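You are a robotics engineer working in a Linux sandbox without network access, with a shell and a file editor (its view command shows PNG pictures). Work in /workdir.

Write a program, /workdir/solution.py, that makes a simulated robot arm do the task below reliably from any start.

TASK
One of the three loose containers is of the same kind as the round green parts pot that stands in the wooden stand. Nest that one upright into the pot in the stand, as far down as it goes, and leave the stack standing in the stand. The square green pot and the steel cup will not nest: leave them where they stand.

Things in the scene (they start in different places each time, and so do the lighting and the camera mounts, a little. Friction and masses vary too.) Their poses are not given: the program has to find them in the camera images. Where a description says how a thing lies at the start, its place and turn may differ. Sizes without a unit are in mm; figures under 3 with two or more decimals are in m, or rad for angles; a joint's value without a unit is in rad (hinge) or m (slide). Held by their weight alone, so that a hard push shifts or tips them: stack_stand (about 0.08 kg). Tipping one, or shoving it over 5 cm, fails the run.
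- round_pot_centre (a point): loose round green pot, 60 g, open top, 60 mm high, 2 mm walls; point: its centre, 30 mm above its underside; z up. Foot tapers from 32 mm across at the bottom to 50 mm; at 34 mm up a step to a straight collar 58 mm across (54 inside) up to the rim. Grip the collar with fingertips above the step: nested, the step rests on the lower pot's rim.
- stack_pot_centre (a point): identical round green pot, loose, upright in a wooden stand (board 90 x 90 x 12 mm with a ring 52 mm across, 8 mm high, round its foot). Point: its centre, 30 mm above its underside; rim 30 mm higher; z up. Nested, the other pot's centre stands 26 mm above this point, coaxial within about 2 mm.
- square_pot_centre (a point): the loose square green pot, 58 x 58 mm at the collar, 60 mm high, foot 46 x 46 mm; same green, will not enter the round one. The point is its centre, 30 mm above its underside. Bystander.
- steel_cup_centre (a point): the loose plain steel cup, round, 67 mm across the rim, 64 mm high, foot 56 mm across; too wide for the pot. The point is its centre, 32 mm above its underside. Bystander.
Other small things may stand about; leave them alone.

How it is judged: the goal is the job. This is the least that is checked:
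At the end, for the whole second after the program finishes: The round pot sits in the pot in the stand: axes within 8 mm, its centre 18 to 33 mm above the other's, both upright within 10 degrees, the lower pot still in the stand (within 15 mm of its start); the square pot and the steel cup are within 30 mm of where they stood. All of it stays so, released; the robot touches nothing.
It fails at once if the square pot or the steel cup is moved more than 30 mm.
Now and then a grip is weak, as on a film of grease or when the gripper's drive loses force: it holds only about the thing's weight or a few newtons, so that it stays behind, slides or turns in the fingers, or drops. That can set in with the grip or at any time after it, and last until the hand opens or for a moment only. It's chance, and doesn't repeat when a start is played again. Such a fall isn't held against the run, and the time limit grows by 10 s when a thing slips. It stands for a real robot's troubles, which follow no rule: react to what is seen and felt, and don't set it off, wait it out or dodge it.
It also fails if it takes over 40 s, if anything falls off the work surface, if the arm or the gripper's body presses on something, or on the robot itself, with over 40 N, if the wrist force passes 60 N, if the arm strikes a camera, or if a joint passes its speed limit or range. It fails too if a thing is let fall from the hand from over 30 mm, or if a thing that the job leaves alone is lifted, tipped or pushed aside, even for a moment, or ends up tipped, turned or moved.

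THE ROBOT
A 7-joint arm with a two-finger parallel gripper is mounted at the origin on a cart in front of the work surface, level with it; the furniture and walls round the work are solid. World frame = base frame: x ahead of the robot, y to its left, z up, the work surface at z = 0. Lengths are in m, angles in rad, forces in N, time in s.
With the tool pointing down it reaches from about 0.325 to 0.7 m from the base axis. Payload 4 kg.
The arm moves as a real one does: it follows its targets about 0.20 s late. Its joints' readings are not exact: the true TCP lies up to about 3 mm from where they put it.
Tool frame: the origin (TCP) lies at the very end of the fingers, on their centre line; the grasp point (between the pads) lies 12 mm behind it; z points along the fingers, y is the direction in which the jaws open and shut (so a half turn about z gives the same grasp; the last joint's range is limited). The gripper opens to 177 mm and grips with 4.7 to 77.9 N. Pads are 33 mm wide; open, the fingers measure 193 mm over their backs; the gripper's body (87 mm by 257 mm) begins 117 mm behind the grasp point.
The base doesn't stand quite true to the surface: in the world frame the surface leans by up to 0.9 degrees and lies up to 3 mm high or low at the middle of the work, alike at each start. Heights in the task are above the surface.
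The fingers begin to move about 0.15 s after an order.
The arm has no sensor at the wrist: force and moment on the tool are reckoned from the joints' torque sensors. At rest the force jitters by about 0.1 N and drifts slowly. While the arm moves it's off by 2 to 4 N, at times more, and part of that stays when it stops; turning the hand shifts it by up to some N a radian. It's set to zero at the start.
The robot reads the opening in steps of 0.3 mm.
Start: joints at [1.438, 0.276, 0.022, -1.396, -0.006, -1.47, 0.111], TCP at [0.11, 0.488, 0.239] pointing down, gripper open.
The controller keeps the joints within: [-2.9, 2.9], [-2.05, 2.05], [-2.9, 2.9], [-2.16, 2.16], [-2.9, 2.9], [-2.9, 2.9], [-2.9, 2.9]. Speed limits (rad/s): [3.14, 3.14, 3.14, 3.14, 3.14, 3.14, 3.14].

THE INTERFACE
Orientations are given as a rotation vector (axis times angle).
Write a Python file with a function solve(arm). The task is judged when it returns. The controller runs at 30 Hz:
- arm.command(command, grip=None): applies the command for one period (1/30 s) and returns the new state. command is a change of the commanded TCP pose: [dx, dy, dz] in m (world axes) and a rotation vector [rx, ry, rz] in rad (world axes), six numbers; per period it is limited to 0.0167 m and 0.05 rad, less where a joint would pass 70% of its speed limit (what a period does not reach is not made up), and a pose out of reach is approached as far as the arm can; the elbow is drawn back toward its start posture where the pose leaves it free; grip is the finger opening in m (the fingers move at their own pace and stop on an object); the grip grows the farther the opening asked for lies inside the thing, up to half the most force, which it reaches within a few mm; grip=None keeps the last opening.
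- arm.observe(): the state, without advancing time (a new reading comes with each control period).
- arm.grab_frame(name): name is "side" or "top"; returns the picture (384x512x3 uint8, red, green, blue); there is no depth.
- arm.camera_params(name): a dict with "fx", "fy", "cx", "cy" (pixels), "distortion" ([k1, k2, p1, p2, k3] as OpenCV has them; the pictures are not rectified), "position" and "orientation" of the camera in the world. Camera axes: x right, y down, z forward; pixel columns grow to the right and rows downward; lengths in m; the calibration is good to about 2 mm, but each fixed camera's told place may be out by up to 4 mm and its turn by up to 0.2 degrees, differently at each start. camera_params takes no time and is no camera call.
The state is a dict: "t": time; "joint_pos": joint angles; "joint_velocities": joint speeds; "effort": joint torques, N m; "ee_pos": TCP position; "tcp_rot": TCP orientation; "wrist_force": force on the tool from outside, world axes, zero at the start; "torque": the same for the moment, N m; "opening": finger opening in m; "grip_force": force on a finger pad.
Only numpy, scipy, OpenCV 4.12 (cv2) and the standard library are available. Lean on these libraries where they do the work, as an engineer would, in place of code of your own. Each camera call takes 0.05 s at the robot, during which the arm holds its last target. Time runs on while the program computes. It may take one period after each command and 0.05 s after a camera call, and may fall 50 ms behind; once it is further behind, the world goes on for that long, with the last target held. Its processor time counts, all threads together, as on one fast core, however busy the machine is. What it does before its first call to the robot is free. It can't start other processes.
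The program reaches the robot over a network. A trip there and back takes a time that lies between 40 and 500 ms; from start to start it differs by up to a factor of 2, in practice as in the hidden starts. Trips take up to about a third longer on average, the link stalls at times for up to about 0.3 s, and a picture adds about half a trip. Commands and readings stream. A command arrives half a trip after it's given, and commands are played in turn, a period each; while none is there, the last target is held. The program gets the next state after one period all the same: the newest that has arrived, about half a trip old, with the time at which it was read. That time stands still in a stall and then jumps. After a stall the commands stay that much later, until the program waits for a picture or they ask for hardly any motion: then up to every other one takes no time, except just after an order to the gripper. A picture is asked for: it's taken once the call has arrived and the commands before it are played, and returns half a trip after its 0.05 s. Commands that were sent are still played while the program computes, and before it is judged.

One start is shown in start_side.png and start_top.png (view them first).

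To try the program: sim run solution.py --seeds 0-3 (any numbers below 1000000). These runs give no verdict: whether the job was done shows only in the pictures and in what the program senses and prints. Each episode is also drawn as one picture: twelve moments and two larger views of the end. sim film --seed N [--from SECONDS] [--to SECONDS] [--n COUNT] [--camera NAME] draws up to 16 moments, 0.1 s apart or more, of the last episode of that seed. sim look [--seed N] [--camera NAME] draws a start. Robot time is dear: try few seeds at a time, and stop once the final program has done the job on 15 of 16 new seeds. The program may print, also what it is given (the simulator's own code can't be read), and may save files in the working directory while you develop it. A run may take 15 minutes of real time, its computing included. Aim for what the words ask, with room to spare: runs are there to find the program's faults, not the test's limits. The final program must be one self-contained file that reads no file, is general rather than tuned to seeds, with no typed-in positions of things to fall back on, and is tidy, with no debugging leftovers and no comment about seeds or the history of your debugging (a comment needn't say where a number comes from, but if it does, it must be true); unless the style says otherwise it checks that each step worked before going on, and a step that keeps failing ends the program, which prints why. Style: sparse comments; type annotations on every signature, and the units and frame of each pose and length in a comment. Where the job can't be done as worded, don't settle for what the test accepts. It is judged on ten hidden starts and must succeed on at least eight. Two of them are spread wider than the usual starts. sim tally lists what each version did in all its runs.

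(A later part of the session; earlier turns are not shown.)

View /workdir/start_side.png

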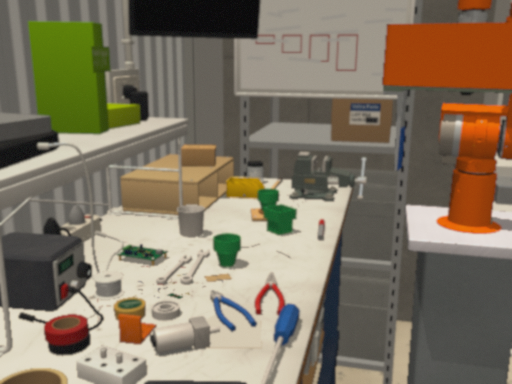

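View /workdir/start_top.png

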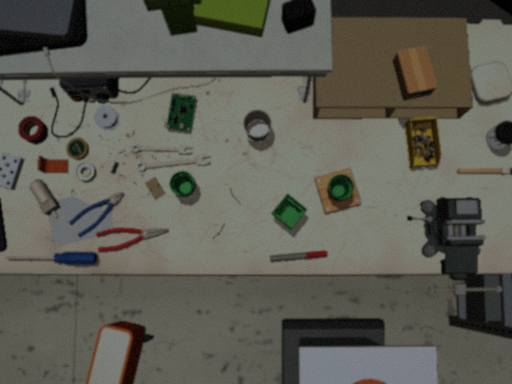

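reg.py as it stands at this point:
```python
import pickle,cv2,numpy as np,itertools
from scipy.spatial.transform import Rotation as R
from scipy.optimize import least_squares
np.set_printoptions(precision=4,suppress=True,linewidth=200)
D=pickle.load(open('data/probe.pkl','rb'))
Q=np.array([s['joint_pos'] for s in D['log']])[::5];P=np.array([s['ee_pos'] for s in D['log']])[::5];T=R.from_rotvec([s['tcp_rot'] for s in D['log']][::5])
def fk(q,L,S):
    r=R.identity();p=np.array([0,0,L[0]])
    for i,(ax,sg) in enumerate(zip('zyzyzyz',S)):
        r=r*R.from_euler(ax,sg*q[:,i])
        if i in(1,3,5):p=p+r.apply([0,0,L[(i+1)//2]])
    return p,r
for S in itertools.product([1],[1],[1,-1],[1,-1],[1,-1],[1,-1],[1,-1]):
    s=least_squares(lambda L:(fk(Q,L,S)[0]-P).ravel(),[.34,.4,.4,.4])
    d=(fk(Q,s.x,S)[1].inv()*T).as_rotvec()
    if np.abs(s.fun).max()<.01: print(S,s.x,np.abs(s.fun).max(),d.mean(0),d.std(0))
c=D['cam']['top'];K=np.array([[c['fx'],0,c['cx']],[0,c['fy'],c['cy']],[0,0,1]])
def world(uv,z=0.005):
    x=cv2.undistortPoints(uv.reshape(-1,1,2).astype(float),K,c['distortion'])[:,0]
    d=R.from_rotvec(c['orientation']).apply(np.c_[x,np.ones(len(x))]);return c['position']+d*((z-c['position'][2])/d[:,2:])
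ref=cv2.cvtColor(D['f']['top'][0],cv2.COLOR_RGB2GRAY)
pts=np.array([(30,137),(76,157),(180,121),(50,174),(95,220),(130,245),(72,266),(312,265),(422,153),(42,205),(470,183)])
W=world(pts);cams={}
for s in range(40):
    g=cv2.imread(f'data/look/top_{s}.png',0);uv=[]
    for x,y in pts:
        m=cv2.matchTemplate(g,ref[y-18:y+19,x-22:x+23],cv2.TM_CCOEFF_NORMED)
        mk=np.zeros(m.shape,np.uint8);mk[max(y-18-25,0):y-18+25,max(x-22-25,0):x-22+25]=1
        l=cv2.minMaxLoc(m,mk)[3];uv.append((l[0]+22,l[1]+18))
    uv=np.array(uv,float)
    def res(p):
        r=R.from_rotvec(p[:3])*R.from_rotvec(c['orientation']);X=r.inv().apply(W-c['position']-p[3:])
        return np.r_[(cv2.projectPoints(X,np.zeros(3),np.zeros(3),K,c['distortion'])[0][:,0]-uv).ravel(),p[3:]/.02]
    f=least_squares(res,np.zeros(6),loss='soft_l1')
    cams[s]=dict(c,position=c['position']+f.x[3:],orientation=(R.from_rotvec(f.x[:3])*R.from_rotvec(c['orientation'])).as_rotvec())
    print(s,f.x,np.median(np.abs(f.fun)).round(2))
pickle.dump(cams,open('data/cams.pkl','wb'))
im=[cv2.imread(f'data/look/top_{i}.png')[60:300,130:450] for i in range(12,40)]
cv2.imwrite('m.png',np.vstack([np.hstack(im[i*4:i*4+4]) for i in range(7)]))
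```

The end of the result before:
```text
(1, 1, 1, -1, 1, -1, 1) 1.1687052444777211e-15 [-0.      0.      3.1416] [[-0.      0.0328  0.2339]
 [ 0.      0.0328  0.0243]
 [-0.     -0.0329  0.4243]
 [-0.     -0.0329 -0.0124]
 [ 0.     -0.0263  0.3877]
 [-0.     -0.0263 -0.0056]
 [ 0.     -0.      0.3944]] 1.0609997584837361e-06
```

```bash
cd /workdir; cat > vis.py <<'E'
from __future__ import annotations

from dataclasses import dataclass
from typing import Any, Callable

import cv2
import numpy as np
from scipy import ndimage
from scipy.optimize import least_squares
from scipy.spatial.transform import Rotation

Array = np.ndarray
X, Y, Z = np.eye(3)


def ring(radius: float, height: float, corners: int = 24) -> Array:
    angle = (np.arange(corners) + 0.5) * 2 * np.pi / corners
    return np.c_[radius * np.cos(angle), radius * np.sin(angle), np.full(corners, height)]


ROUND = [np.r_[ring(0.029, 0.004), ring(0.029, 0.030)], np.r_[ring(0.016, -0.030), ring(0.025, 0.004)]]
SQUARE = [np.r_[ring(0.041, 0.004, 4), ring(0.041, 0.030, 4)], np.r_[ring(0.0325, -0.030, 4), ring(0.0325, 0.004, 4)]]
CUP = [np.r_[ring(0.028, -0.032), ring(0.0335, 0.032)]]
NORMALS = ring(1.0, 0.0, 72)[:, :2]
WORK_AREA = np.array([[0.30, -0.15], [0.72, 0.55]])

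@dataclass
class Body:
    shape: list[Array]
    centre: Array
    turn: Rotation = Rotation.identity()

    def parts(self) -> list[Array]:
        return [self.turn.apply(part) + self.centre for part in self.shape]


class Camera:
    def __init__(self, params: dict[str, Any]) -> None:
        self.matrix = np.array([[params["fx"], 0, params["cx"]], [0, params["fy"], params["cy"]], [0, 0, 1]])
        self.distortion = np.asarray(params["distortion"], float)
        self.position = np.asarray(params["position"], float)
        self.turn = Rotation.from_rotvec(params["orientation"])

    def project(self, points: Array) -> Array:
        offsets = np.reshape(points, (-1, 3)) - self.position
        return cv2.projectPoints(offsets, -self.turn.as_rotvec(), np.zeros(3), self.matrix, self.distortion)[0][:, 0]

    def on_plane(self, pixel: Array, height: float) -> Array:
        flat = cv2.undistortPoints(np.reshape(pixel, (1, 1, 2)).astype(float), self.matrix, self.distortion)
        ray = self.turn.apply([*flat[0, 0], 1.0])
        return self.position + ray * (height - self.position[2]) / ray[2]

    def outline_distance(self, body: Body, pixels: Array) -> Array:
        along = pixels @ NORMALS.T
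        return np.min([(along - (self.project(part) @ NORMALS.T).max(0)).max(-1) for part in body.parts()], axis=0)


class View:
    def __init__(self, camera: Camera, picture: Array) -> None:
        self.camera = camera
        self.picture = cv2.GaussianBlur(picture.astype(np.float32), (0, 0), 0.7)
        red, green, blue = cv2.split(self.picture)
        excess = green - np.maximum(red, blue)
        self.green = ndimage.binary_fill_holes(ndimage.binary_opening(excess > 0.16 * green + 3))
        contours, _ = cv2.findContours(self.green.astype(np.uint8), cv2.RETR_EXTERNAL, cv2.CHAIN_APPROX_NONE)
        coarse = np.concatenate([np.zeros((0, 1, 2), int), *contours])[:, 0]
        soft = cv2.GaussianBlur(self.green.astype(np.float32), (0, 0), 1.5)
        outward = -np.stack([cv2.Sobel(soft, -1, 1, 0), cv2.Sobel(soft, -1, 0, 1)], -1)[coarse[:, 1], coarse[:, 0]]
        outward /= np.linalg.norm(outward, axis=1, keepdims=True) + 1e-9
        steps = np.linspace(-2.0, 3.0, 11)
        samples = coarse[:, None] + steps[:, None] * outward[:, None]
        profile = ndimage.map_coordinates(excess, [samples[..., 1], samples[..., 0]], order=1, mode="nearest")
        fall = np.clip(-np.gradient(profile, axis=1), 1e-3, None) ** 3
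        self.edges = coarse + outward * (fall @ steps / fall.sum(1))[:, None]

    def edges_near(self, body, reach, others=()):
        pixels = self.edges[np.linalg.norm(self.edges - self.camera.project(body.centre), axis=1) < 45]
        keep = self.camera.outline_distance(body, pixels) < reach
        for other in others:
            keep &= self.camera.outline_distance(other, pixels) > 2.5
        return pixels[keep]

    def fit(self, model, start, pixels):
        def misfit(x):
            return self.camera.outline_distance(model(x[1:]), pixels) - x[0]
        result = least_squares(misfit, np.r_[0.0, start], loss="soft_l1", f_scale=0.4, x_scale="jac", max_nfev=15, ftol=1e-3)
        return model(result.x[1:]), float(np.abs(result.fun).mean()), result.x[0]

    def sample(self, points):
        pixels = self.camera.project(points).astype(np.float32).reshape(*points.shape[:-1], 2)
        return cv2.remap(self.picture, pixels, None, cv2.INTER_LINEAR, borderMode=cv2.BORDER_REPLICATE)

def cup_scores(view, greens):
    cell = 0.002
    xs, ys = (np.arange(lo - 0.04, hi + 0.04, cell) for lo, hi in WORK_AREA.T)
    grid = np.stack(np.meshgrid(xs, ys, 0.064, indexing="ij"), -1)[:, :, 0]
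    shade = np.log(view.sample(grid).mean(-1) + 10)
    gx, gy = np.gradient(shade)
    score = np.zeros_like(shade)
    for nx, ny, _ in ring(1.0, 0.0, 36):
        across = np.clip(np.abs(gx * nx + gy * ny) - 2 * np.abs(gx * ny - gy * nx), 0, 0.03)
        score += np.roll(across, np.round(-0.033 / cell * np.array([nx, ny])).astype(int), (0, 1))
    score /= 36 * 0.03
    for g in greens:
        score[np.linalg.norm(grid[..., :2] - g[:2], axis=-1) < 0.06] = 0
    score[:20]=0;score[-20:]=0;score[:,:20]=0;score[:,-20:]=0
    return grid, score
E
cat > tv.py <<'E'
from vis import *
import pickle,time
np.set_printoptions(precision=3,suppress=True,linewidth=200)
cams=pickle.load(open('data/cams.pkl','rb'));ims=[]
for s in range(40):
    im=cv2.imread(f'data/look/top_{s}.png');t=time.time()
    v=View(Camera(cams[s]),im[...,::-1])
    n,lab,st,cen=cv2.connectedComponentsWithStats(v.green.astype(np.uint8));out=[];gr=[]
    for i in range(1,n):
        p=v.camera.on_plane(cen[i],.045)
        if not 300<st[i,4]<1300 or np.any(p[:2]<WORK_AREA[0]) or np.any(p[:2]>WORK_AREA[1]):continue
        px=v.edges_near(Body(ROUND,p*[1,1,0]+[0,0,.03]),9)
        px=px[ndimage.binary_dilation(lab==i,iterations=3)[px[:,1].round().astype(int),px[:,0].round().astype(int)]]
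        b,e,g=v.fit(lambda x:Body(ROUND,np.r_[x,.03]),p[:2],px)
        q=min((v.fit(lambda x:Body(SQUARE,np.r_[x[:2],.03],Rotation.from_rotvec(x[2]*Z)),np.r_[p[:2],a],px) for a in(0,.8)),key=lambda r:r[1])
        c=v.sample((ring(.039,.012)+b.centre*[1,1,0])[None])[0];wood=np.mean((c[:,0]-c[:,2])/c[:,0]>.3)
        out.append(f'{b.centre[:2]} r{e:.2f}/{g:.1f} s{q[1]:.2f}/{q[2]:.1f} w{wood:.1f}');gr.append(b.centre)
    grid,sc=cup_scores(v,gr);k=np.unravel_index(sc.argmax(),sc.shape);m=sc[k];c=grid[k]
    sc[np.linalg.norm(grid-c,axis=-1)<.03]=0
    print(s,' | '.join(out),f'cup {c[:2]} {m:.2f} {sc.max():.2f} t{time.time()-t:.2f}')
    for u in v.camera.project(ring(.0335,0)+c): cv2.circle(im,tuple(u.round().astype(int).tolist()),1,(0,0,255),-1)
    ims.append(im[80:290,150:420])
cv2.imwrite('m.png',np.vstack([np.hstack(ims[i*5:i*5+5]) for i in range(8)]))
E
python tv.py
```

View /workdir/m.png

```text
0 [0.702 0.432] r2.69/2.2 s2.33/-0.4 w0.0 | [0.643 0.262] r1.19/1.2 s0.33/-0.5 w0.0 | [0.527 0.004] r0.18/-0.2 s0.85/-1.5 w0.9 | [0.514 0.164] r0.25/-0.3 s0.83/-1.7 w0.0 cup [0.45  0.342] 0.89 0.58 t0.18
1 [0.702 0.433] r2.67/2.6 s2.28/-0.1 w0.0 | [0.602 0.213] r1.09/0.9 s0.40/-0.6 w0.0 | [ 0.57  -0.025] r0.15/-0.3 s0.84/-2.0 w0.9 | [0.422 0.258] r0.15/-0.1 s0.84/-1.5 w0.0 cup [0.474 0.184] 0.90 0.68 t0.15
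2 [0.7   0.435] r2.86/1.9 s2.39/-0.4 w0.0 | [0.684 0.196] r0.32/-0.4 s0.83/-2.1 w0.0 | [0.602 0.024] r0.18/-0.2 s0.78/-2.0 w0.8 | [0.448 0.376] r1.18/1.1 s0.25/-0.5 w0.0 cup [0.448 0.188] 0.91 0.91 t0.15
3 [0.698 0.434] r2.75/1.4 s2.39/-0.4 w0.0 | [0.672 0.284] r1.07/1.1 s0.33/-0.7 w0.0 | [0.546 0.22 ] r0.23/-0.6 s0.72/-1.9 w0.0 | [0.538 0.062] r0.11/-0.2 s0.84/-1.7 w0.9 cup [0.496 0.33 ] 0.93 0.66 t0.15
4 [0.701 0.433] r2.60/2.1 s2.20/-0.3 w0.0 | [0.621 0.288] r0.49/-0.8 s0.85/-2.6 w0.0 | [0.604 0.037] r0.28/-0.5 s0.83/-2.3 w0.8 | [0.452 0.22 ] r1.27/1.1 s0.22/-0.8 w0.0 cup [0.468 0.318] 0.90 0.65 t0.16
5 [0.702 0.431] r2.62/2.3 s2.23/-0.2 w0.0 | [0.632 0.187] r0.64/-0.7 s0.79/-2.4 w0.0 | [ 0.519 -0.021] r0.33/-0.5 s0.78/-1.9 w0.8 | [0.459 0.343] r1.31/0.9 s0.46/-0.7 w0.0 cup [0.472 0.172] 0.91 0.70 t0.16
6 [0.704 0.429] r2.35/0.4 s2.09/-1.7 w0.0 | [0.667 0.199] r0.50/-0.7 s0.95/-2.4 w0.0 | [0.598 0.064] r0.28/-0.4 s0.84/-1.8 w0.7 | [0.467 0.312] r1.15/0.9 s0.38/-0.8 w0.0 cup [0.43 0.18] 0.89 0.66 t0.16
7 [0.702 0.435] r2.74/2.1 s2.36/-0.3 w0.0 | [0.564 0.029] r0.23/-0.1 s0.83/-1.9 w0.9 | [0.484 0.303] r0.23/-0.3 s0.81/-1.7 w0.0 | [0.436 0.383] r1.31/1.0 s0.21/-0.8 w0.0 cup [0.594 0.266] 0.92 0.66 t0.14
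8 [0.701 0.433] r2.70/2.6 s2.29/-0.0 w0.0 | [0.646 0.238] r1.31/1.0 s0.28/-0.8 w0.0 | [0.494 0.162] r0.25/-0.4 s0.82/-1.9 w0.0 | [0.433 0.006] r0.22/-0.3 s0.84/-1.7 w0.9 cup [0.438 0.322] 0.89 0.65 t0.16
9 [0.701 0.431] r2.57/2.3 s2.19/0.0 w0.0 | [0.668 0.232] r1.26/0.9 s0.21/-0.7 w0.0 | [0.56  0.013] r0.30/-0.5 s0.86/-2.1 w0.8 | [0.463 0.433] r0.22/-0.3 s0.85/-1.6 w0.0 cup [0.47  0.208] 0.94 0.72 t0.17
10 [0.704 0.433] r2.79/1.7 s2.39/-0.7 w0.0 | [ 0.586 -0.002] r0.19/-0.3 s0.86/-1.7 w0.8 | [0.514 0.225] r1.33/1.3 s0.25/-0.5 w0.0 | [0.468 0.304] r0.18/-0.2 s0.84/-1.7 w0.0 cup [0.66  0.214] 0.83 0.56 t0.15
11 [0.699 0.435] r2.90/1.2 s2.39/-0.1 w0.0 | [0.498 0.289] r0.13/-0.1 s0.76/-1.4 w0.0 | [0.494 0.103] r0.14/-0.3 s0.79/-1.6 w1.0 | [0.39 0.3 ] r1.25/1.4 s0.14/-0.2 w0.0 cup [0.63  0.236] 0.87 0.70 t0.16
12 [0.7   0.434] r2.66/1.4 s2.24/0.2 w0.0 | [0.606 0.011] r0.35/-0.4 s0.86/-2.2 w0.8 | [0.521 0.368] r0.36/-0.6 s0.75/-2.0 w0.0 | [0.457 0.2  ] r1.16/0.8 s1.11/-0.6 w0.0 cup [0.446 0.304] 0.94 0.64 t0.14
13 [0.703 0.429] r2.49/0.4 s2.12/-1.6 w0.0 | [0.521 0.041] r0.14/-0.2 s0.85/-1.6 w0.9 | [0.517 0.446] r0.28/-0.4 s0.81/-2.0 w0.1 | [0.462 0.194] r1.19/1.1 s0.18/-0.6 w0.0 cup [0.628 0.27 ] 0.89 0.59 t0.16
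14 [0.699 0.433] r2.76/1.6 s2.32/-0.5 w0.0 | [ 0.603 -0.018] r0.22/-0.2 s0.88/-1.7 w0.7 | [0.526 0.075] r0.23/-0.2 s0.87/-1.6 w0.0 | [0.439 0.367] r1.35/1.5 s0.25/-0.3 w0.0 cup [0.61  0.238] 0.84 0.63 t0.15
15 [0.7   0.433] r2.87/0.8 s2.55/-0.8 w0.0 | [0.67  0.198] r0.88/-1.1 s1.07/-2.8 w0.0 | [0.511 0.067] r0.27/-0.2 s0.81/-1.9 w0.9 | [0.473 0.336] r1.30/0.9 s0.67/-0.8 w0.0 cup [0.446 0.162] 0.93 0.63 t0.15
16 [0.7   0.434] r2.82/1.6 s2.40/-0.4 w0.0 | [0.678 0.243] r1.36/0.7 s0.34/-1.2 w0.0 | [0.534 0.041] r0.21/-0.4 s0.82/-1.9 w1.0 | [0.4   0.307] r0.17/-0.1 s0.82/-1.5 w0.0 cup [0.464 0.188] 0.94 0.67 t0.16
17 [0.695 0.433] r3.99/-0.7 s3.53/-3.1 w0.0 | [0.582 0.276] r0.22/-0.4 s0.69/-1.7 w0.0 | [0.551 0.098] r0.26/-0.4 s0.80/-1.8 w1.0 | [0.504 0.33 ] r1.26/1.1 s0.19/-0.5 w0.0 cup [0.448 0.186] 0.90 0.66 t0.16
18 [0.701 0.431] r2.57/2.4 s2.15/-0.1 w0.0 | [0.658 0.328] r1.38/1.0 s0.25/-0.8 w0.0 | [0.589 0.268] r0.30/-0.5 s0.75/-1.8 w0.0 | [0.546 0.044] r0.14/-0.3 s0.81/-1.8 w0.8 cup [0.486 0.194] 1.00 0.62 t0.16
19 [0.7   0.433] r2.81/0.5 s2.48/-1.0 w0.0 | [0.599 0.288] r1.11/0.7 s0.60/-0.8 w0.0 | [0.542 0.192] r0.37/-0.5 s0.83/-1.9 w0.0 | [0.535 0.048] r0.23/-0.3 s0.85/-1.9 w0.9 cup [0.43  0.344] 0.99 0.72 t0.16
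20 [0.698 0.432] r2.81/1.1 s2.38/-0.5 w0.0 | [0.614 0.22 ] r0.19/-0.1 s0.82/-1.4 w0.0 | [0.565 0.048] r1.45/-0.6 s1.64/-2.6 w0.8 | [0.432 0.357] r1.28/1.6 s0.16/-0.1 w0.0 cup [0.502 0.176] 0.95 0.76 t0.16
21 [0.579 0.022] r0.30/-0.3 s0.85/-2.1 w0.9 | [0.475 0.192] r0.20/-0.1 s0.82/-1.4 w0.0 | [0.459 0.334] r1.27/1.1 s0.52/-0.3 w0.0 cup [0.62 0.21] 0.89 0.84 t0.14
22 [0.702 0.434] r2.74/2.3 s2.32/-0.0 w0.0 | [ 0.601 -0.004] r0.16/-0.3 s0.75/-2.0 w0.8 | [0.474 0.363] r1.24/1.2 s0.17/-0.6 w0.0 | [0.472 0.256] r0.23/-0.2 s0.83/-1.5 w0.0 cup [0.612 0.236] 0.93 0.63 t0.15
23 [0.7   0.435] r2.76/1.9 s2.25/-0.1 w0.0 | [0.571 0.217] r0.13/-0.2 s0.77/-1.4 w0.0 | [0.51  0.047] r0.17/-0.3 s0.84/-1.7 w1.0 | [0.431 0.2  ] r1.16/1.3 s0.69/-0.2 w0.0 cup [0.648 0.306] 0.83 0.54 t0.16
24 [0.701 0.435] r2.77/1.6 s2.27/-0.1 w0.0 | [0.65  0.224] r1.27/0.6 s0.24/-1.0 w0.0 | [0.549 0.225] r0.30/-0.4 s0.81/-1.8 w0.0 | [ 0.48  -0.045] r0.28/-0.3 s0.88/-2.0 w0.8 cup [0.436 0.376] 0.87 0.64 t0.17
25 [0.701 0.429] r3.82/-1.4 s3.44/-2.5 w0.0 | [0.479 0.344] r1.22/1.6 s0.11/-0.1 w0.0 | [0.494 0.205] r0.15/0.0 s0.82/-1.6 w0.0 | [0.43 0.02] r0.13/-0.1 s0.84/-1.5 w0.9 cup [0.652 0.232] 0.89 0.67 t0.15
26 [0.701 0.432] r2.78/1.1 s2.44/-1.1 w0.0 | [0.575 0.027] r0.33/-0.5 s0.84/-2.2 w0.8 | [0.554 0.294] r0.53/-0.7 s0.89/-2.3 w0.0 | [0.461 0.342] r1.22/1.0 s0.48/-0.8 w0.0 cup [0.434 0.216] 0.99 0.61 t0.15
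27 [0.7   0.434] r2.87/2.0 s2.41/0.1 w0.0 | [0.647 0.183] r0.52/-0.6 s0.91/-2.4 w0.0 | [0.533 0.086] r0.15/-0.3 s0.82/-1.6 w0.9 | [0.453 0.164] r1.14/1.2 s0.27/-0.2 w0.0 cup [0.414 0.392] 0.89 0.63 t0.16
28 [0.701 0.433] r2.79/1.1 s2.29/-0.4 w0.0 | [0.539 0.143] r0.16/-0.1 s0.83/-1.5 w0.9 | [0.522 0.305] r0.30/-0.5 s0.82/-1.8 w0.0 | [0.44  0.402] r1.23/0.8 s0.63/-0.8 w0.0 cup [0.386 0.312] 0.91 0.72 t0.15
29 [0.7   0.435] r2.81/1.7 s2.41/-0.2 w0.0 | [0.528 0.285] r0.17/-0.5 s0.76/-1.7 w0.0 | [ 0.518 -0.062] r0.22/-0.3 s0.83/-1.7 w0.8 | [0.47  0.366] r1.14/0.9 s0.97/-0.6 w0.0 cup [0.628 0.256] 0.96 0.65 t0.16
30 [0.702 0.429] r2.35/0.2 s2.13/-1.7 w0.0 | [0.579 0.225] r0.36/-0.4 s0.84/-2.1 w0.0 | [ 0.487 -0.009] r0.25/-0.4 s0.82/-1.7 w1.0 | [0.436 0.166] r1.18/1.1 s0.23/-0.3 w0.0 cup [0.45  0.396] 0.85 0.83 t0.16
31 [0.699 0.434] r2.86/1.7 s2.45/-0.1 w0.0 | [ 0.536 -0.001] r0.31/-0.4 s0.80/-2.1 w0.9 | [0.515 0.345] r1.11/1.0 s0.27/-0.6 w0.0 | [0.475 0.122] r0.21/-0.2 s0.76/-1.5 w0.0 cup [0.604 0.272] 0.93 0.91 t0.15
32 [0.702 0.432] r2.57/2.1 s2.13/-0.3 w0.0 | [0.665 0.242] r1.07/0.2 s0.93/-1.4 w0.0 | [0.557 0.096] r0.24/-0.2 s0.85/-1.6 w0.9 | [0.441 0.171] r0.25/-0.5 s0.84/-1.9 w0.0 cup [0.454 0.348] 0.94 0.68 t0.15
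33 [0.701 0.433] r2.72/1.4 s2.26/-0.2 w0.0 | [0.659 0.308] r1.33/1.0 s0.20/-0.8 w0.0 | [0.58  0.155] r0.25/-0.5 s0.81/-1.8 w0.0 | [0.489 0.017] r0.14/-0.2 s0.85/-1.5 w1.0 cup [0.446 0.348] 0.91 0.85 t0.16
34 [0.695 0.432] r3.95/-0.9 s3.44/-2.8 w0.0 | [0.667 0.277] r1.38/0.8 s0.53/-0.9 w0.0 | [0.572 0.049] r0.27/-0.3 s0.85/-2.0 w0.9 | [0.446 0.245] r0.17/-0.1 s0.85/-1.5 w0.0 cup [0.47  0.342] 0.85 0.58 t0.15
35 [0.698 0.428] r3.72/-2.1 s3.31/-3.1 w0.0 | [ 0.606 -0.007] r0.45/-0.6 s0.70/-2.1 w0.7 | [0.539 0.301] r1.22/-0.8 s1.44/-2.3 w0.0 | [0.47  0.205] r1.19/1.2 s0.78/-0.2 w0.0 cup [0.634 0.216] 0.85 0.65 t0.15
36 [0.701 0.432] r2.60/2.3 s2.19/-0.1 w0.0 | [0.512 0.125] r0.21/-0.3 s0.82/-1.7 w0.0 | [0.487 0.336] r1.24/1.1 s0.22/-0.5 w0.0 | [0.446 0.011] r0.25/-0.2 s0.90/-1.8 w1.0 cup [0.624 0.224] 0.97 0.90 t0.15
37 [0.699 0.434] r2.81/1.5 s2.33/0.2 w0.0 | [0.595 0.263] r1.28/0.7 s0.63/-0.7 w0.0 | [0.511 0.059] r0.47/-0.7 s0.89/-2.1 w0.0 | [ 0.504 -0.047] r0.25/-0.5 s0.85/-1.9 w0.8 cup [0.468 0.364] 0.91 0.64 t0.15
38 [0.699 0.434] r2.77/0.7 s2.49/-1.2 w0.0 | [0.654 0.3  ] r1.39/0.6 s1.11/-1.2 w0.0 | [0.615 0.012] r0.37/-0.5 s0.86/-1.9 w0.8 | [0.519 0.153] r0.57/-0.4 s0.83/-2.0 w0.0 cup [0.406 0.332] 0.88 0.58 t0.15
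39 [0.702 0.432] r2.63/2.4 s2.23/-0.2 w0.0 | [0.614 0.311] r1.12/0.6 s0.46/-1.2 w0.0 | [0.485 0.258] r0.20/-0.3 s0.81/-1.6 w0.0 | [0.482 0.104] r0.13/-0.1 s0.84/-1.6 w1.0 cup [0.594 0.196] 0.97 0.63 t0.15
```

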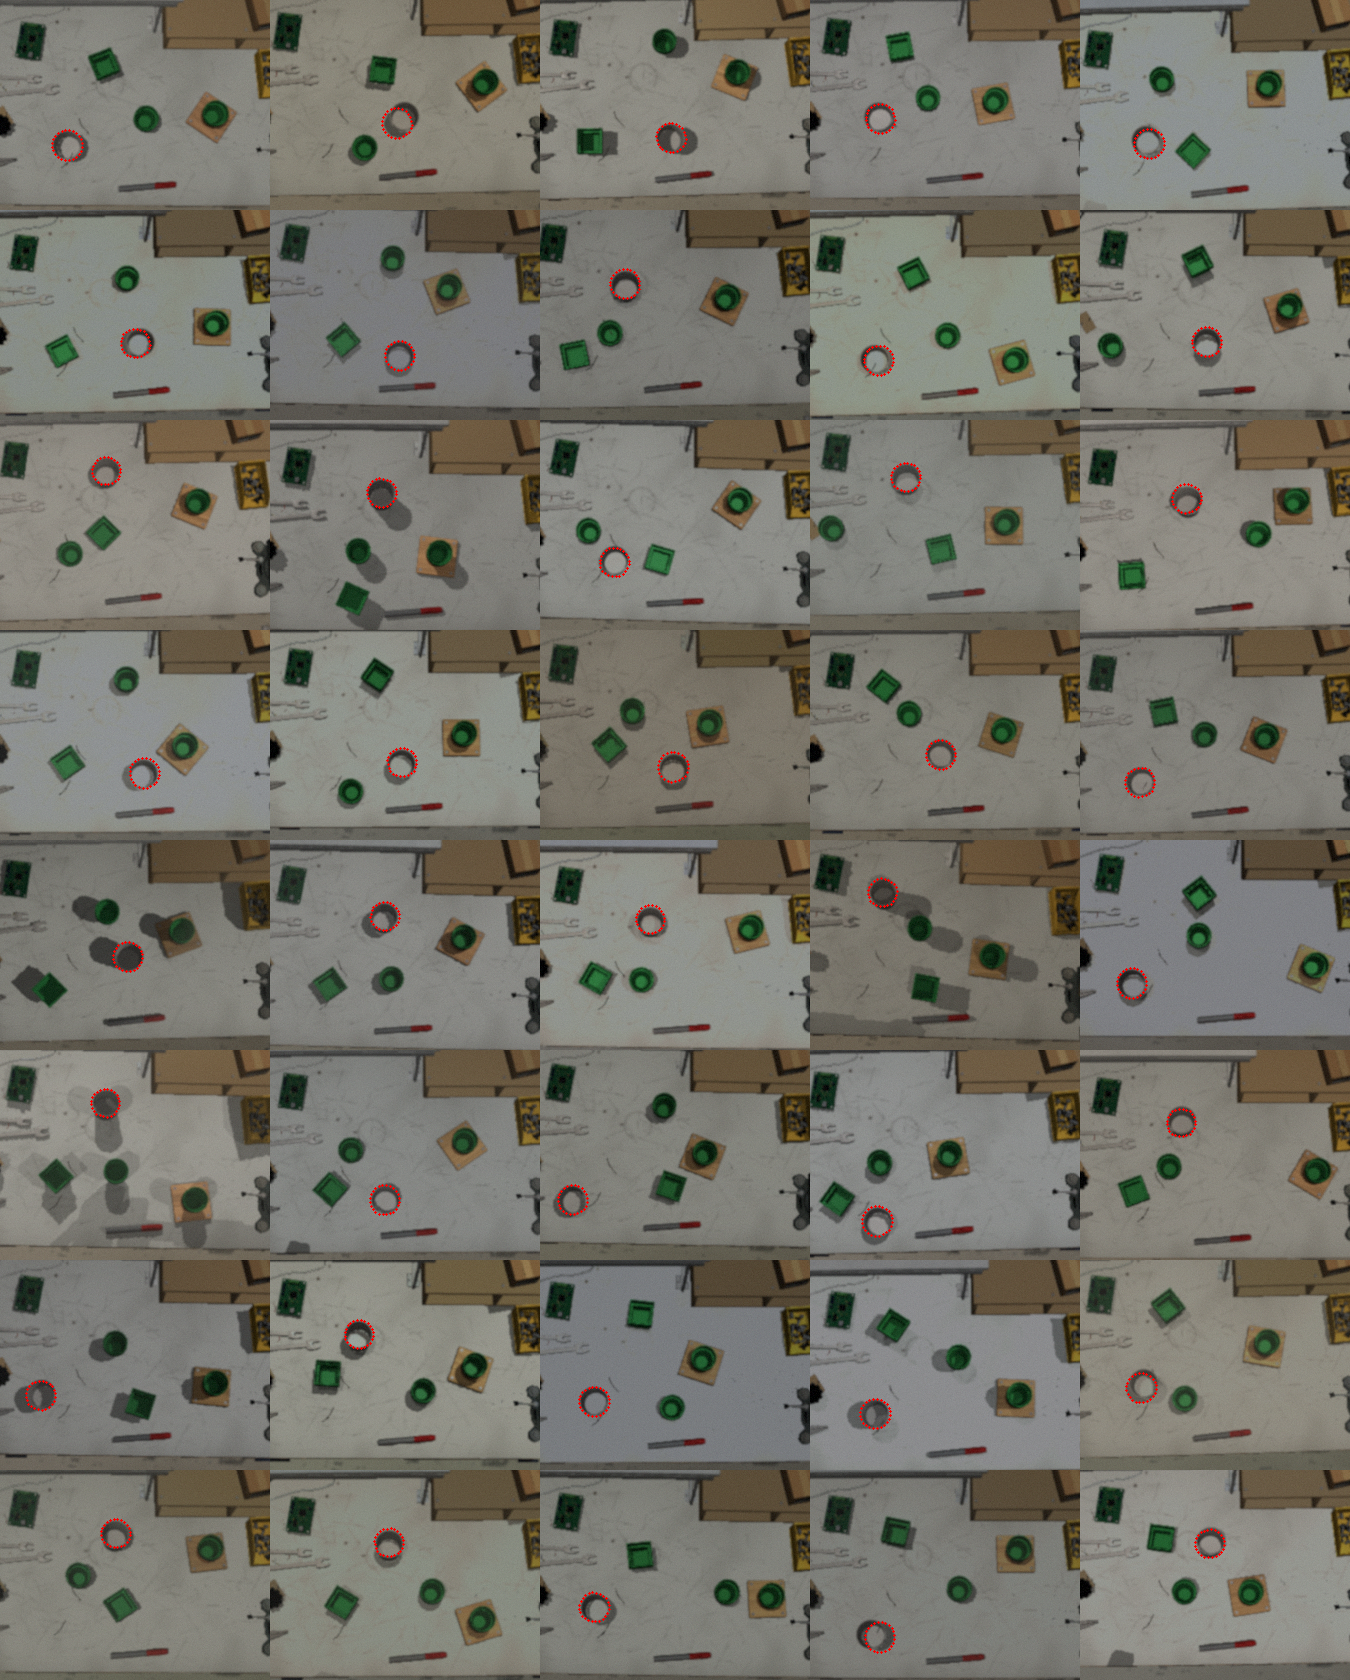

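```bash
cd /workdir; cat > tz.py <<'E'
from vis import *
import pickle
cams=pickle.load(open('data/cams.pkl','rb'));ims=[]
for s,p in[(20,(.565,.048)),(35,(.539,.301)),(15,(.67,.198)),(5,(.632,.187)),(38,(.654,.3)),(17,(.551,.098)),(38,(.519,.153)),(23,(.571,.217))]:
    im=cv2.imread(f'data/look/top_{s}.png');v=View(Camera(cams[s]),im[...,::-1])
    c=v.camera.project([*p,.045])[0].round().astype(int)-24
    z=cv2.resize(cv2.convertScaleAbs(im[c[1]:c[1]+48,c[0]:c[0]+48],alpha=1.8),None,fx=8,fy=8,interpolation=cv2.INTER_NEAREST)
    for e in v.edges: cv2.circle(z,tuple(((e-c+.5)*8).astype(int).tolist()),2,(0,0,255),-1)
    ims.append(z)
    if s in(20,35,15):print(im[c[1]+24,c[0]+6:c[0]+42,::-1].T)
cv2.imwrite('m.png',np.vstack([np.hstack(ims[:4]),np.hstack(ims[4:])]))
E
python tz.py
```

View /workdir/m.png

```text
[[ 53  51  50  47  51  39  26  29  32  32  28  26  30  29  32  31  28  34
   38  36  33  33  37  40  41  44  38  43  44  33  50  63  85 103 112 123]
 [ 40  39  39  40  44  39  47  64  75  69  50  43  44  47  50  52  48  51
   53  51  49  46  51  52  51  53  49  54  55  45  61  69  78  95 107 123]
 [ 32  25  27  28  33  25  26  33  41  38  31  26  29  33  35  35  33  36
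   38  34  35  33  39  39  38  42  36  43  43  33  43  48  60  77  98 118]]
[[131 130 129 121  86  53  43  37  33  33  38  36  41  40  47  48  54  50
   50  48  50  51  38  42  42  37  41  43  49  55  67  75  75  75  75  98]
 [130 130 129 123  92  72  64  54  43  41  45  49  61  78  88  89  97  93
   93  90  91  91  74  65  61  56  62  75  80  75  72  76  75  72  74 101]
 [119 120 119 112  79  55  44  36  32  29  36  37  43  46  53  54  57  58
   55  53  57  56  44  44  42  38  42  47  49  54  64  70  67  69  68  94]]
[[141 130 116 105  96  83  67  45  42  38  32  35  36  37  39  43  44  45
   45  48  47  44  33  33  30  33  31  40  38  60  91 126 142 142 142 143]
 [144 133 116 107  96  90  96  92  88  68  54  53  57  61  72  85  92  94
   93  97  90  76  58  49  44  45  46  63  75  99 116 133 142 146 144 145]
 [144 134 116 104  92  81  70  53  52  43  37  38  38  37  43  50  53  54
   55  59  53  49  39  34  34  34  32  42  43  67  94 124 136 141 138 138]]
```

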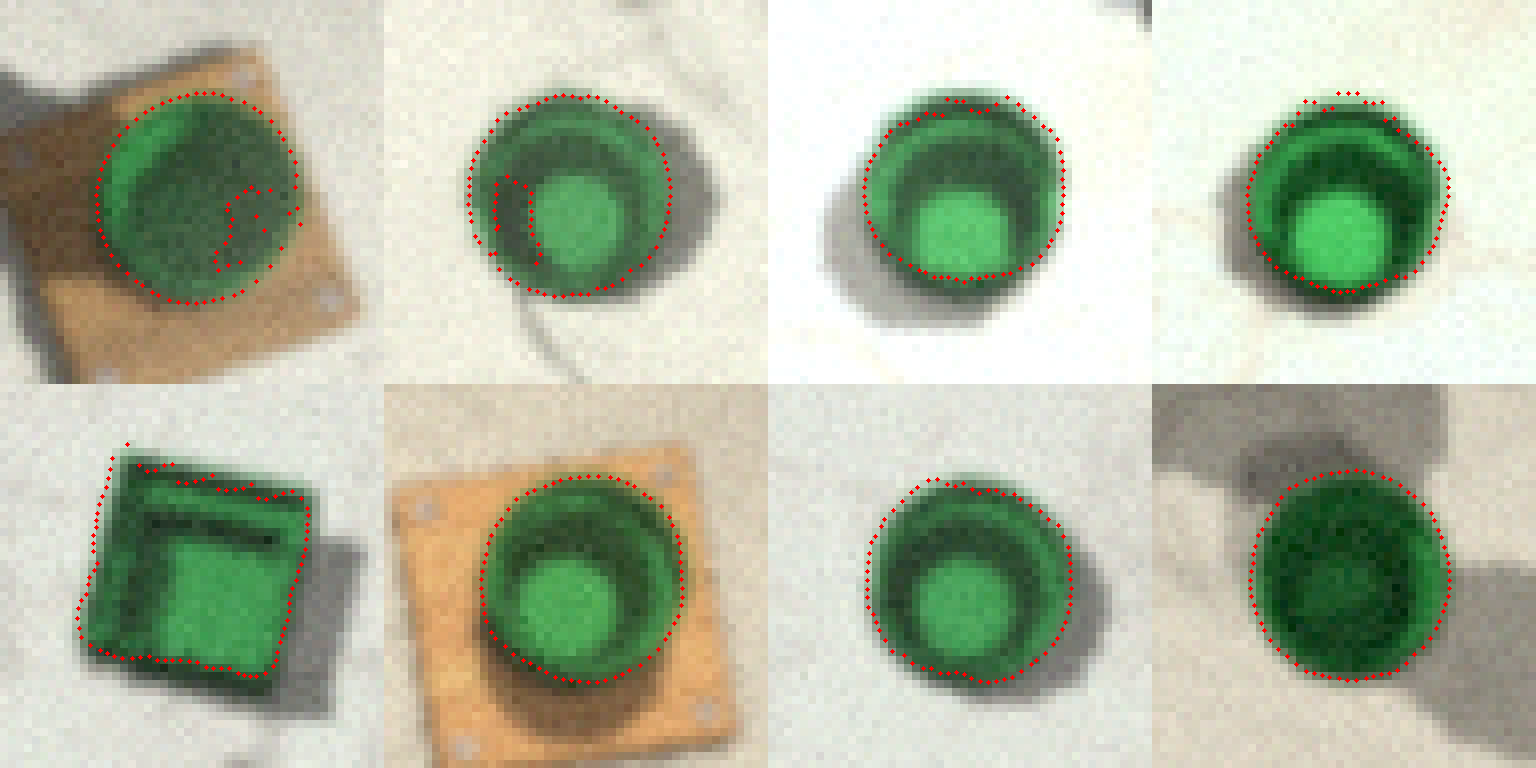

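```bash
cd /workdir; python - <<'E'
s=open('vis.py').read()
s=s.replace('''        self.picture = cv2.GaussianBlur(picture.astype(np.float32), (0, 0), 0.7)
''','''        pixels = picture[::4, ::4].reshape(-1, 3)
        white = np.median(pixels[pixels.min(1) >= np.percentile(pixels.min(1), 75)], axis=0)
        self.picture = cv2.GaussianBlur((picture * (150 / white)).astype(np.float32), (0, 0), 0.6)
''')
s=s.replace('''        excess = green - np.maximum(red, blue)
        self.green = ndimage.binary_fill_holes(ndimage.binary_opening(excess > 0.16 * green + 3))
''','''        excess = cv2.GaussianBlur(green - np.maximum(red, blue) - 0.1 * green, (0, 0), 0.8)
        self.green = ndimage.binary_opening(ndimage.binary_fill_holes(excess > 2), iterations=2)
''')
s=s.replace("np.linspace(-2.0, 3.0, 11)","np.linspace(-2.0, 2.5, 10)")
s=s.replace("map_coordinates(excess,","map_coordinates(np.log(np.maximum(red - 0.45 * green, -5) + K),").replace("-np.gradient(profile, axis=1), 1e-3","np.gradient(profile, axis=1), 1e-4")
s=s.replace("Array = np.ndarray","Array = np.ndarray\nimport os\nK=float(os.environ.get('K',25))")
s=s.replace("x_scale=\"jac\", max_nfev=15","x_scale=\"jac\", max_nfev=25")
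open('vis.py','w').write(s)
E
for K in 12 25 60 300; do K=$K python tv.py > o.txt; python - <<'E'
import re,numpy as np
r=np.array([[float(x) for x in m] for m in re.findall(r'r([\d.]+)/([-\d.]+) s([\d.]+)/([-\d.]+) w([\d.]+)',open('o.txt').read())])
r=r[r[:,0]<1.9];ro=r[r[:,0]<.9];sq=r[r[:,0]>=.9]
print(len(ro),len(sq),'round',ro[:,0].mean(),ro[:,0].max(),'grow',ro[:,1].mean(),ro[:,1].std(),'sq',sq[:,0].min(),np.median(sq[:,2]),sq[:,2].max())
E
done; python tz.py >/dev/null
```

View /workdir/m.png

```text
80 40 round 0.13774999999999998 0.22 grow -1.0899999999999999 0.22505554869853797 sq 1.02 0.16 0.91
80 40 round 0.13275 0.2 grow -0.8012499999999999 0.16162746517841578 sq 1.03 0.14 0.54
80 40 round 0.1355 0.21 grow -0.54625 0.13223440361721303 sq 1.03 0.14500000000000002 1.12
80 40 round 0.14262499999999997 0.22 grow -0.2875 0.12386989141837496 sq 1.02 0.15 1.13
```

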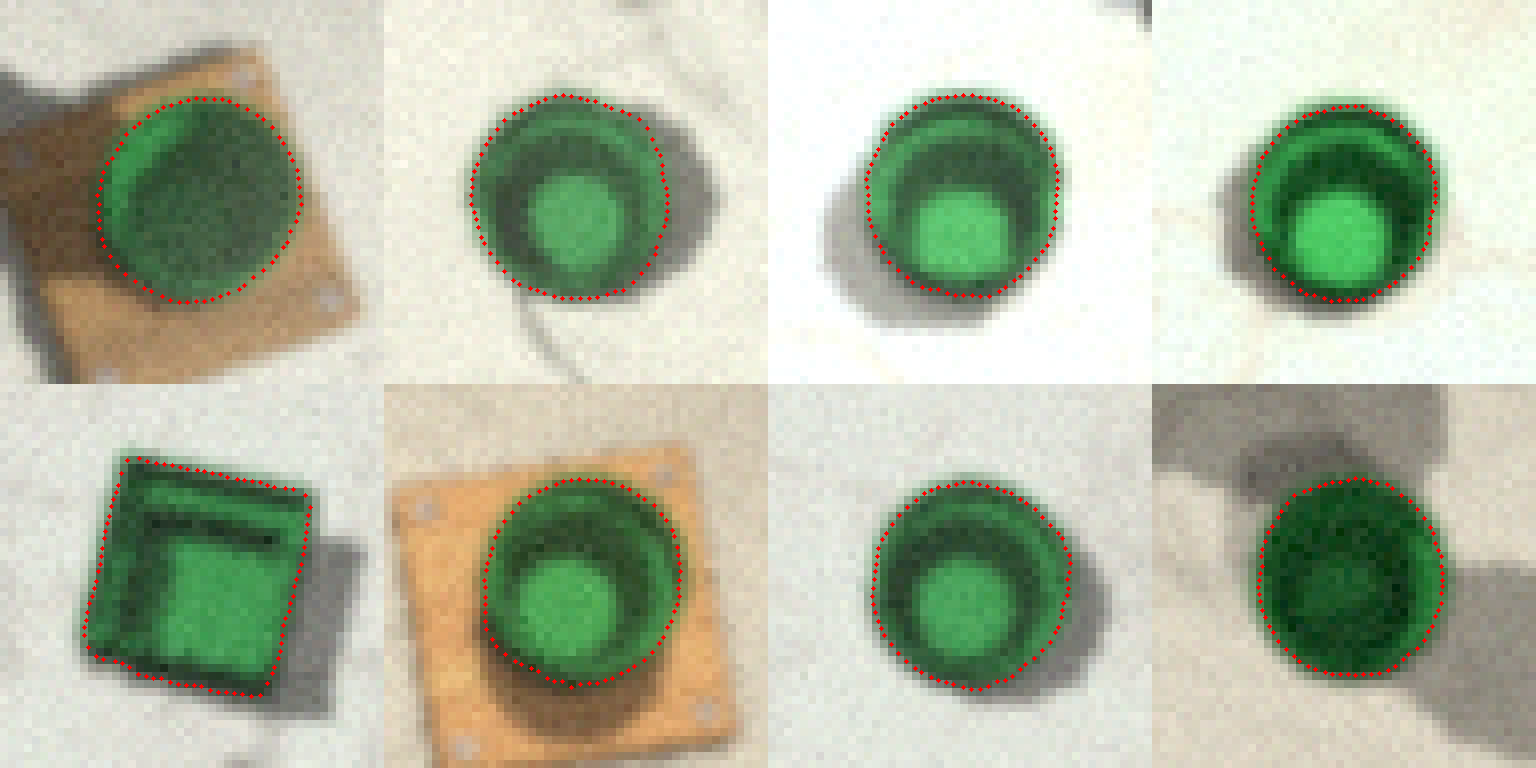

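```bash
cd /workdir; cat > sh.py <<'E'
from vis import *
import pickle
D=pickle.load(open('data/probe.pkl','rb'))
T=Camera(D['cam']['top']);S=Camera(D['cam']['side'])
t=np.mean(D['f']['top'],0).astype(np.uint8);s=D['f']['side'][0]
a=cv2.resize(cv2.convertScaleAbs(t[50:150,140:380],alpha=1.4),None,fx=6,fy=6,interpolation=cv2.INTER_CUBIC);b=cv2.resize(s[90:260,0:240],None,fx=6,fy=6,interpolation=cv2.INTER_CUBIC)
for x,z,col in[(.72,.25,(255,0,0)),(.72,0,(0,0,255)),(.76,0,(0,160,255))]:
  for y in np.arange(.1,.8,.05):
    for im,c,o in((a,T,(140,50)),(b,S,(0,90))):
        cv2.circle(im,tuple(((c.project([x,y,z])[0]-o+.5)*6).astype(int).tolist()),3,col,-1)
cv2.imwrite('m.png',np.vstack([a,b])[...,::-1])
E
python sh.py
```

View /workdir/m.png

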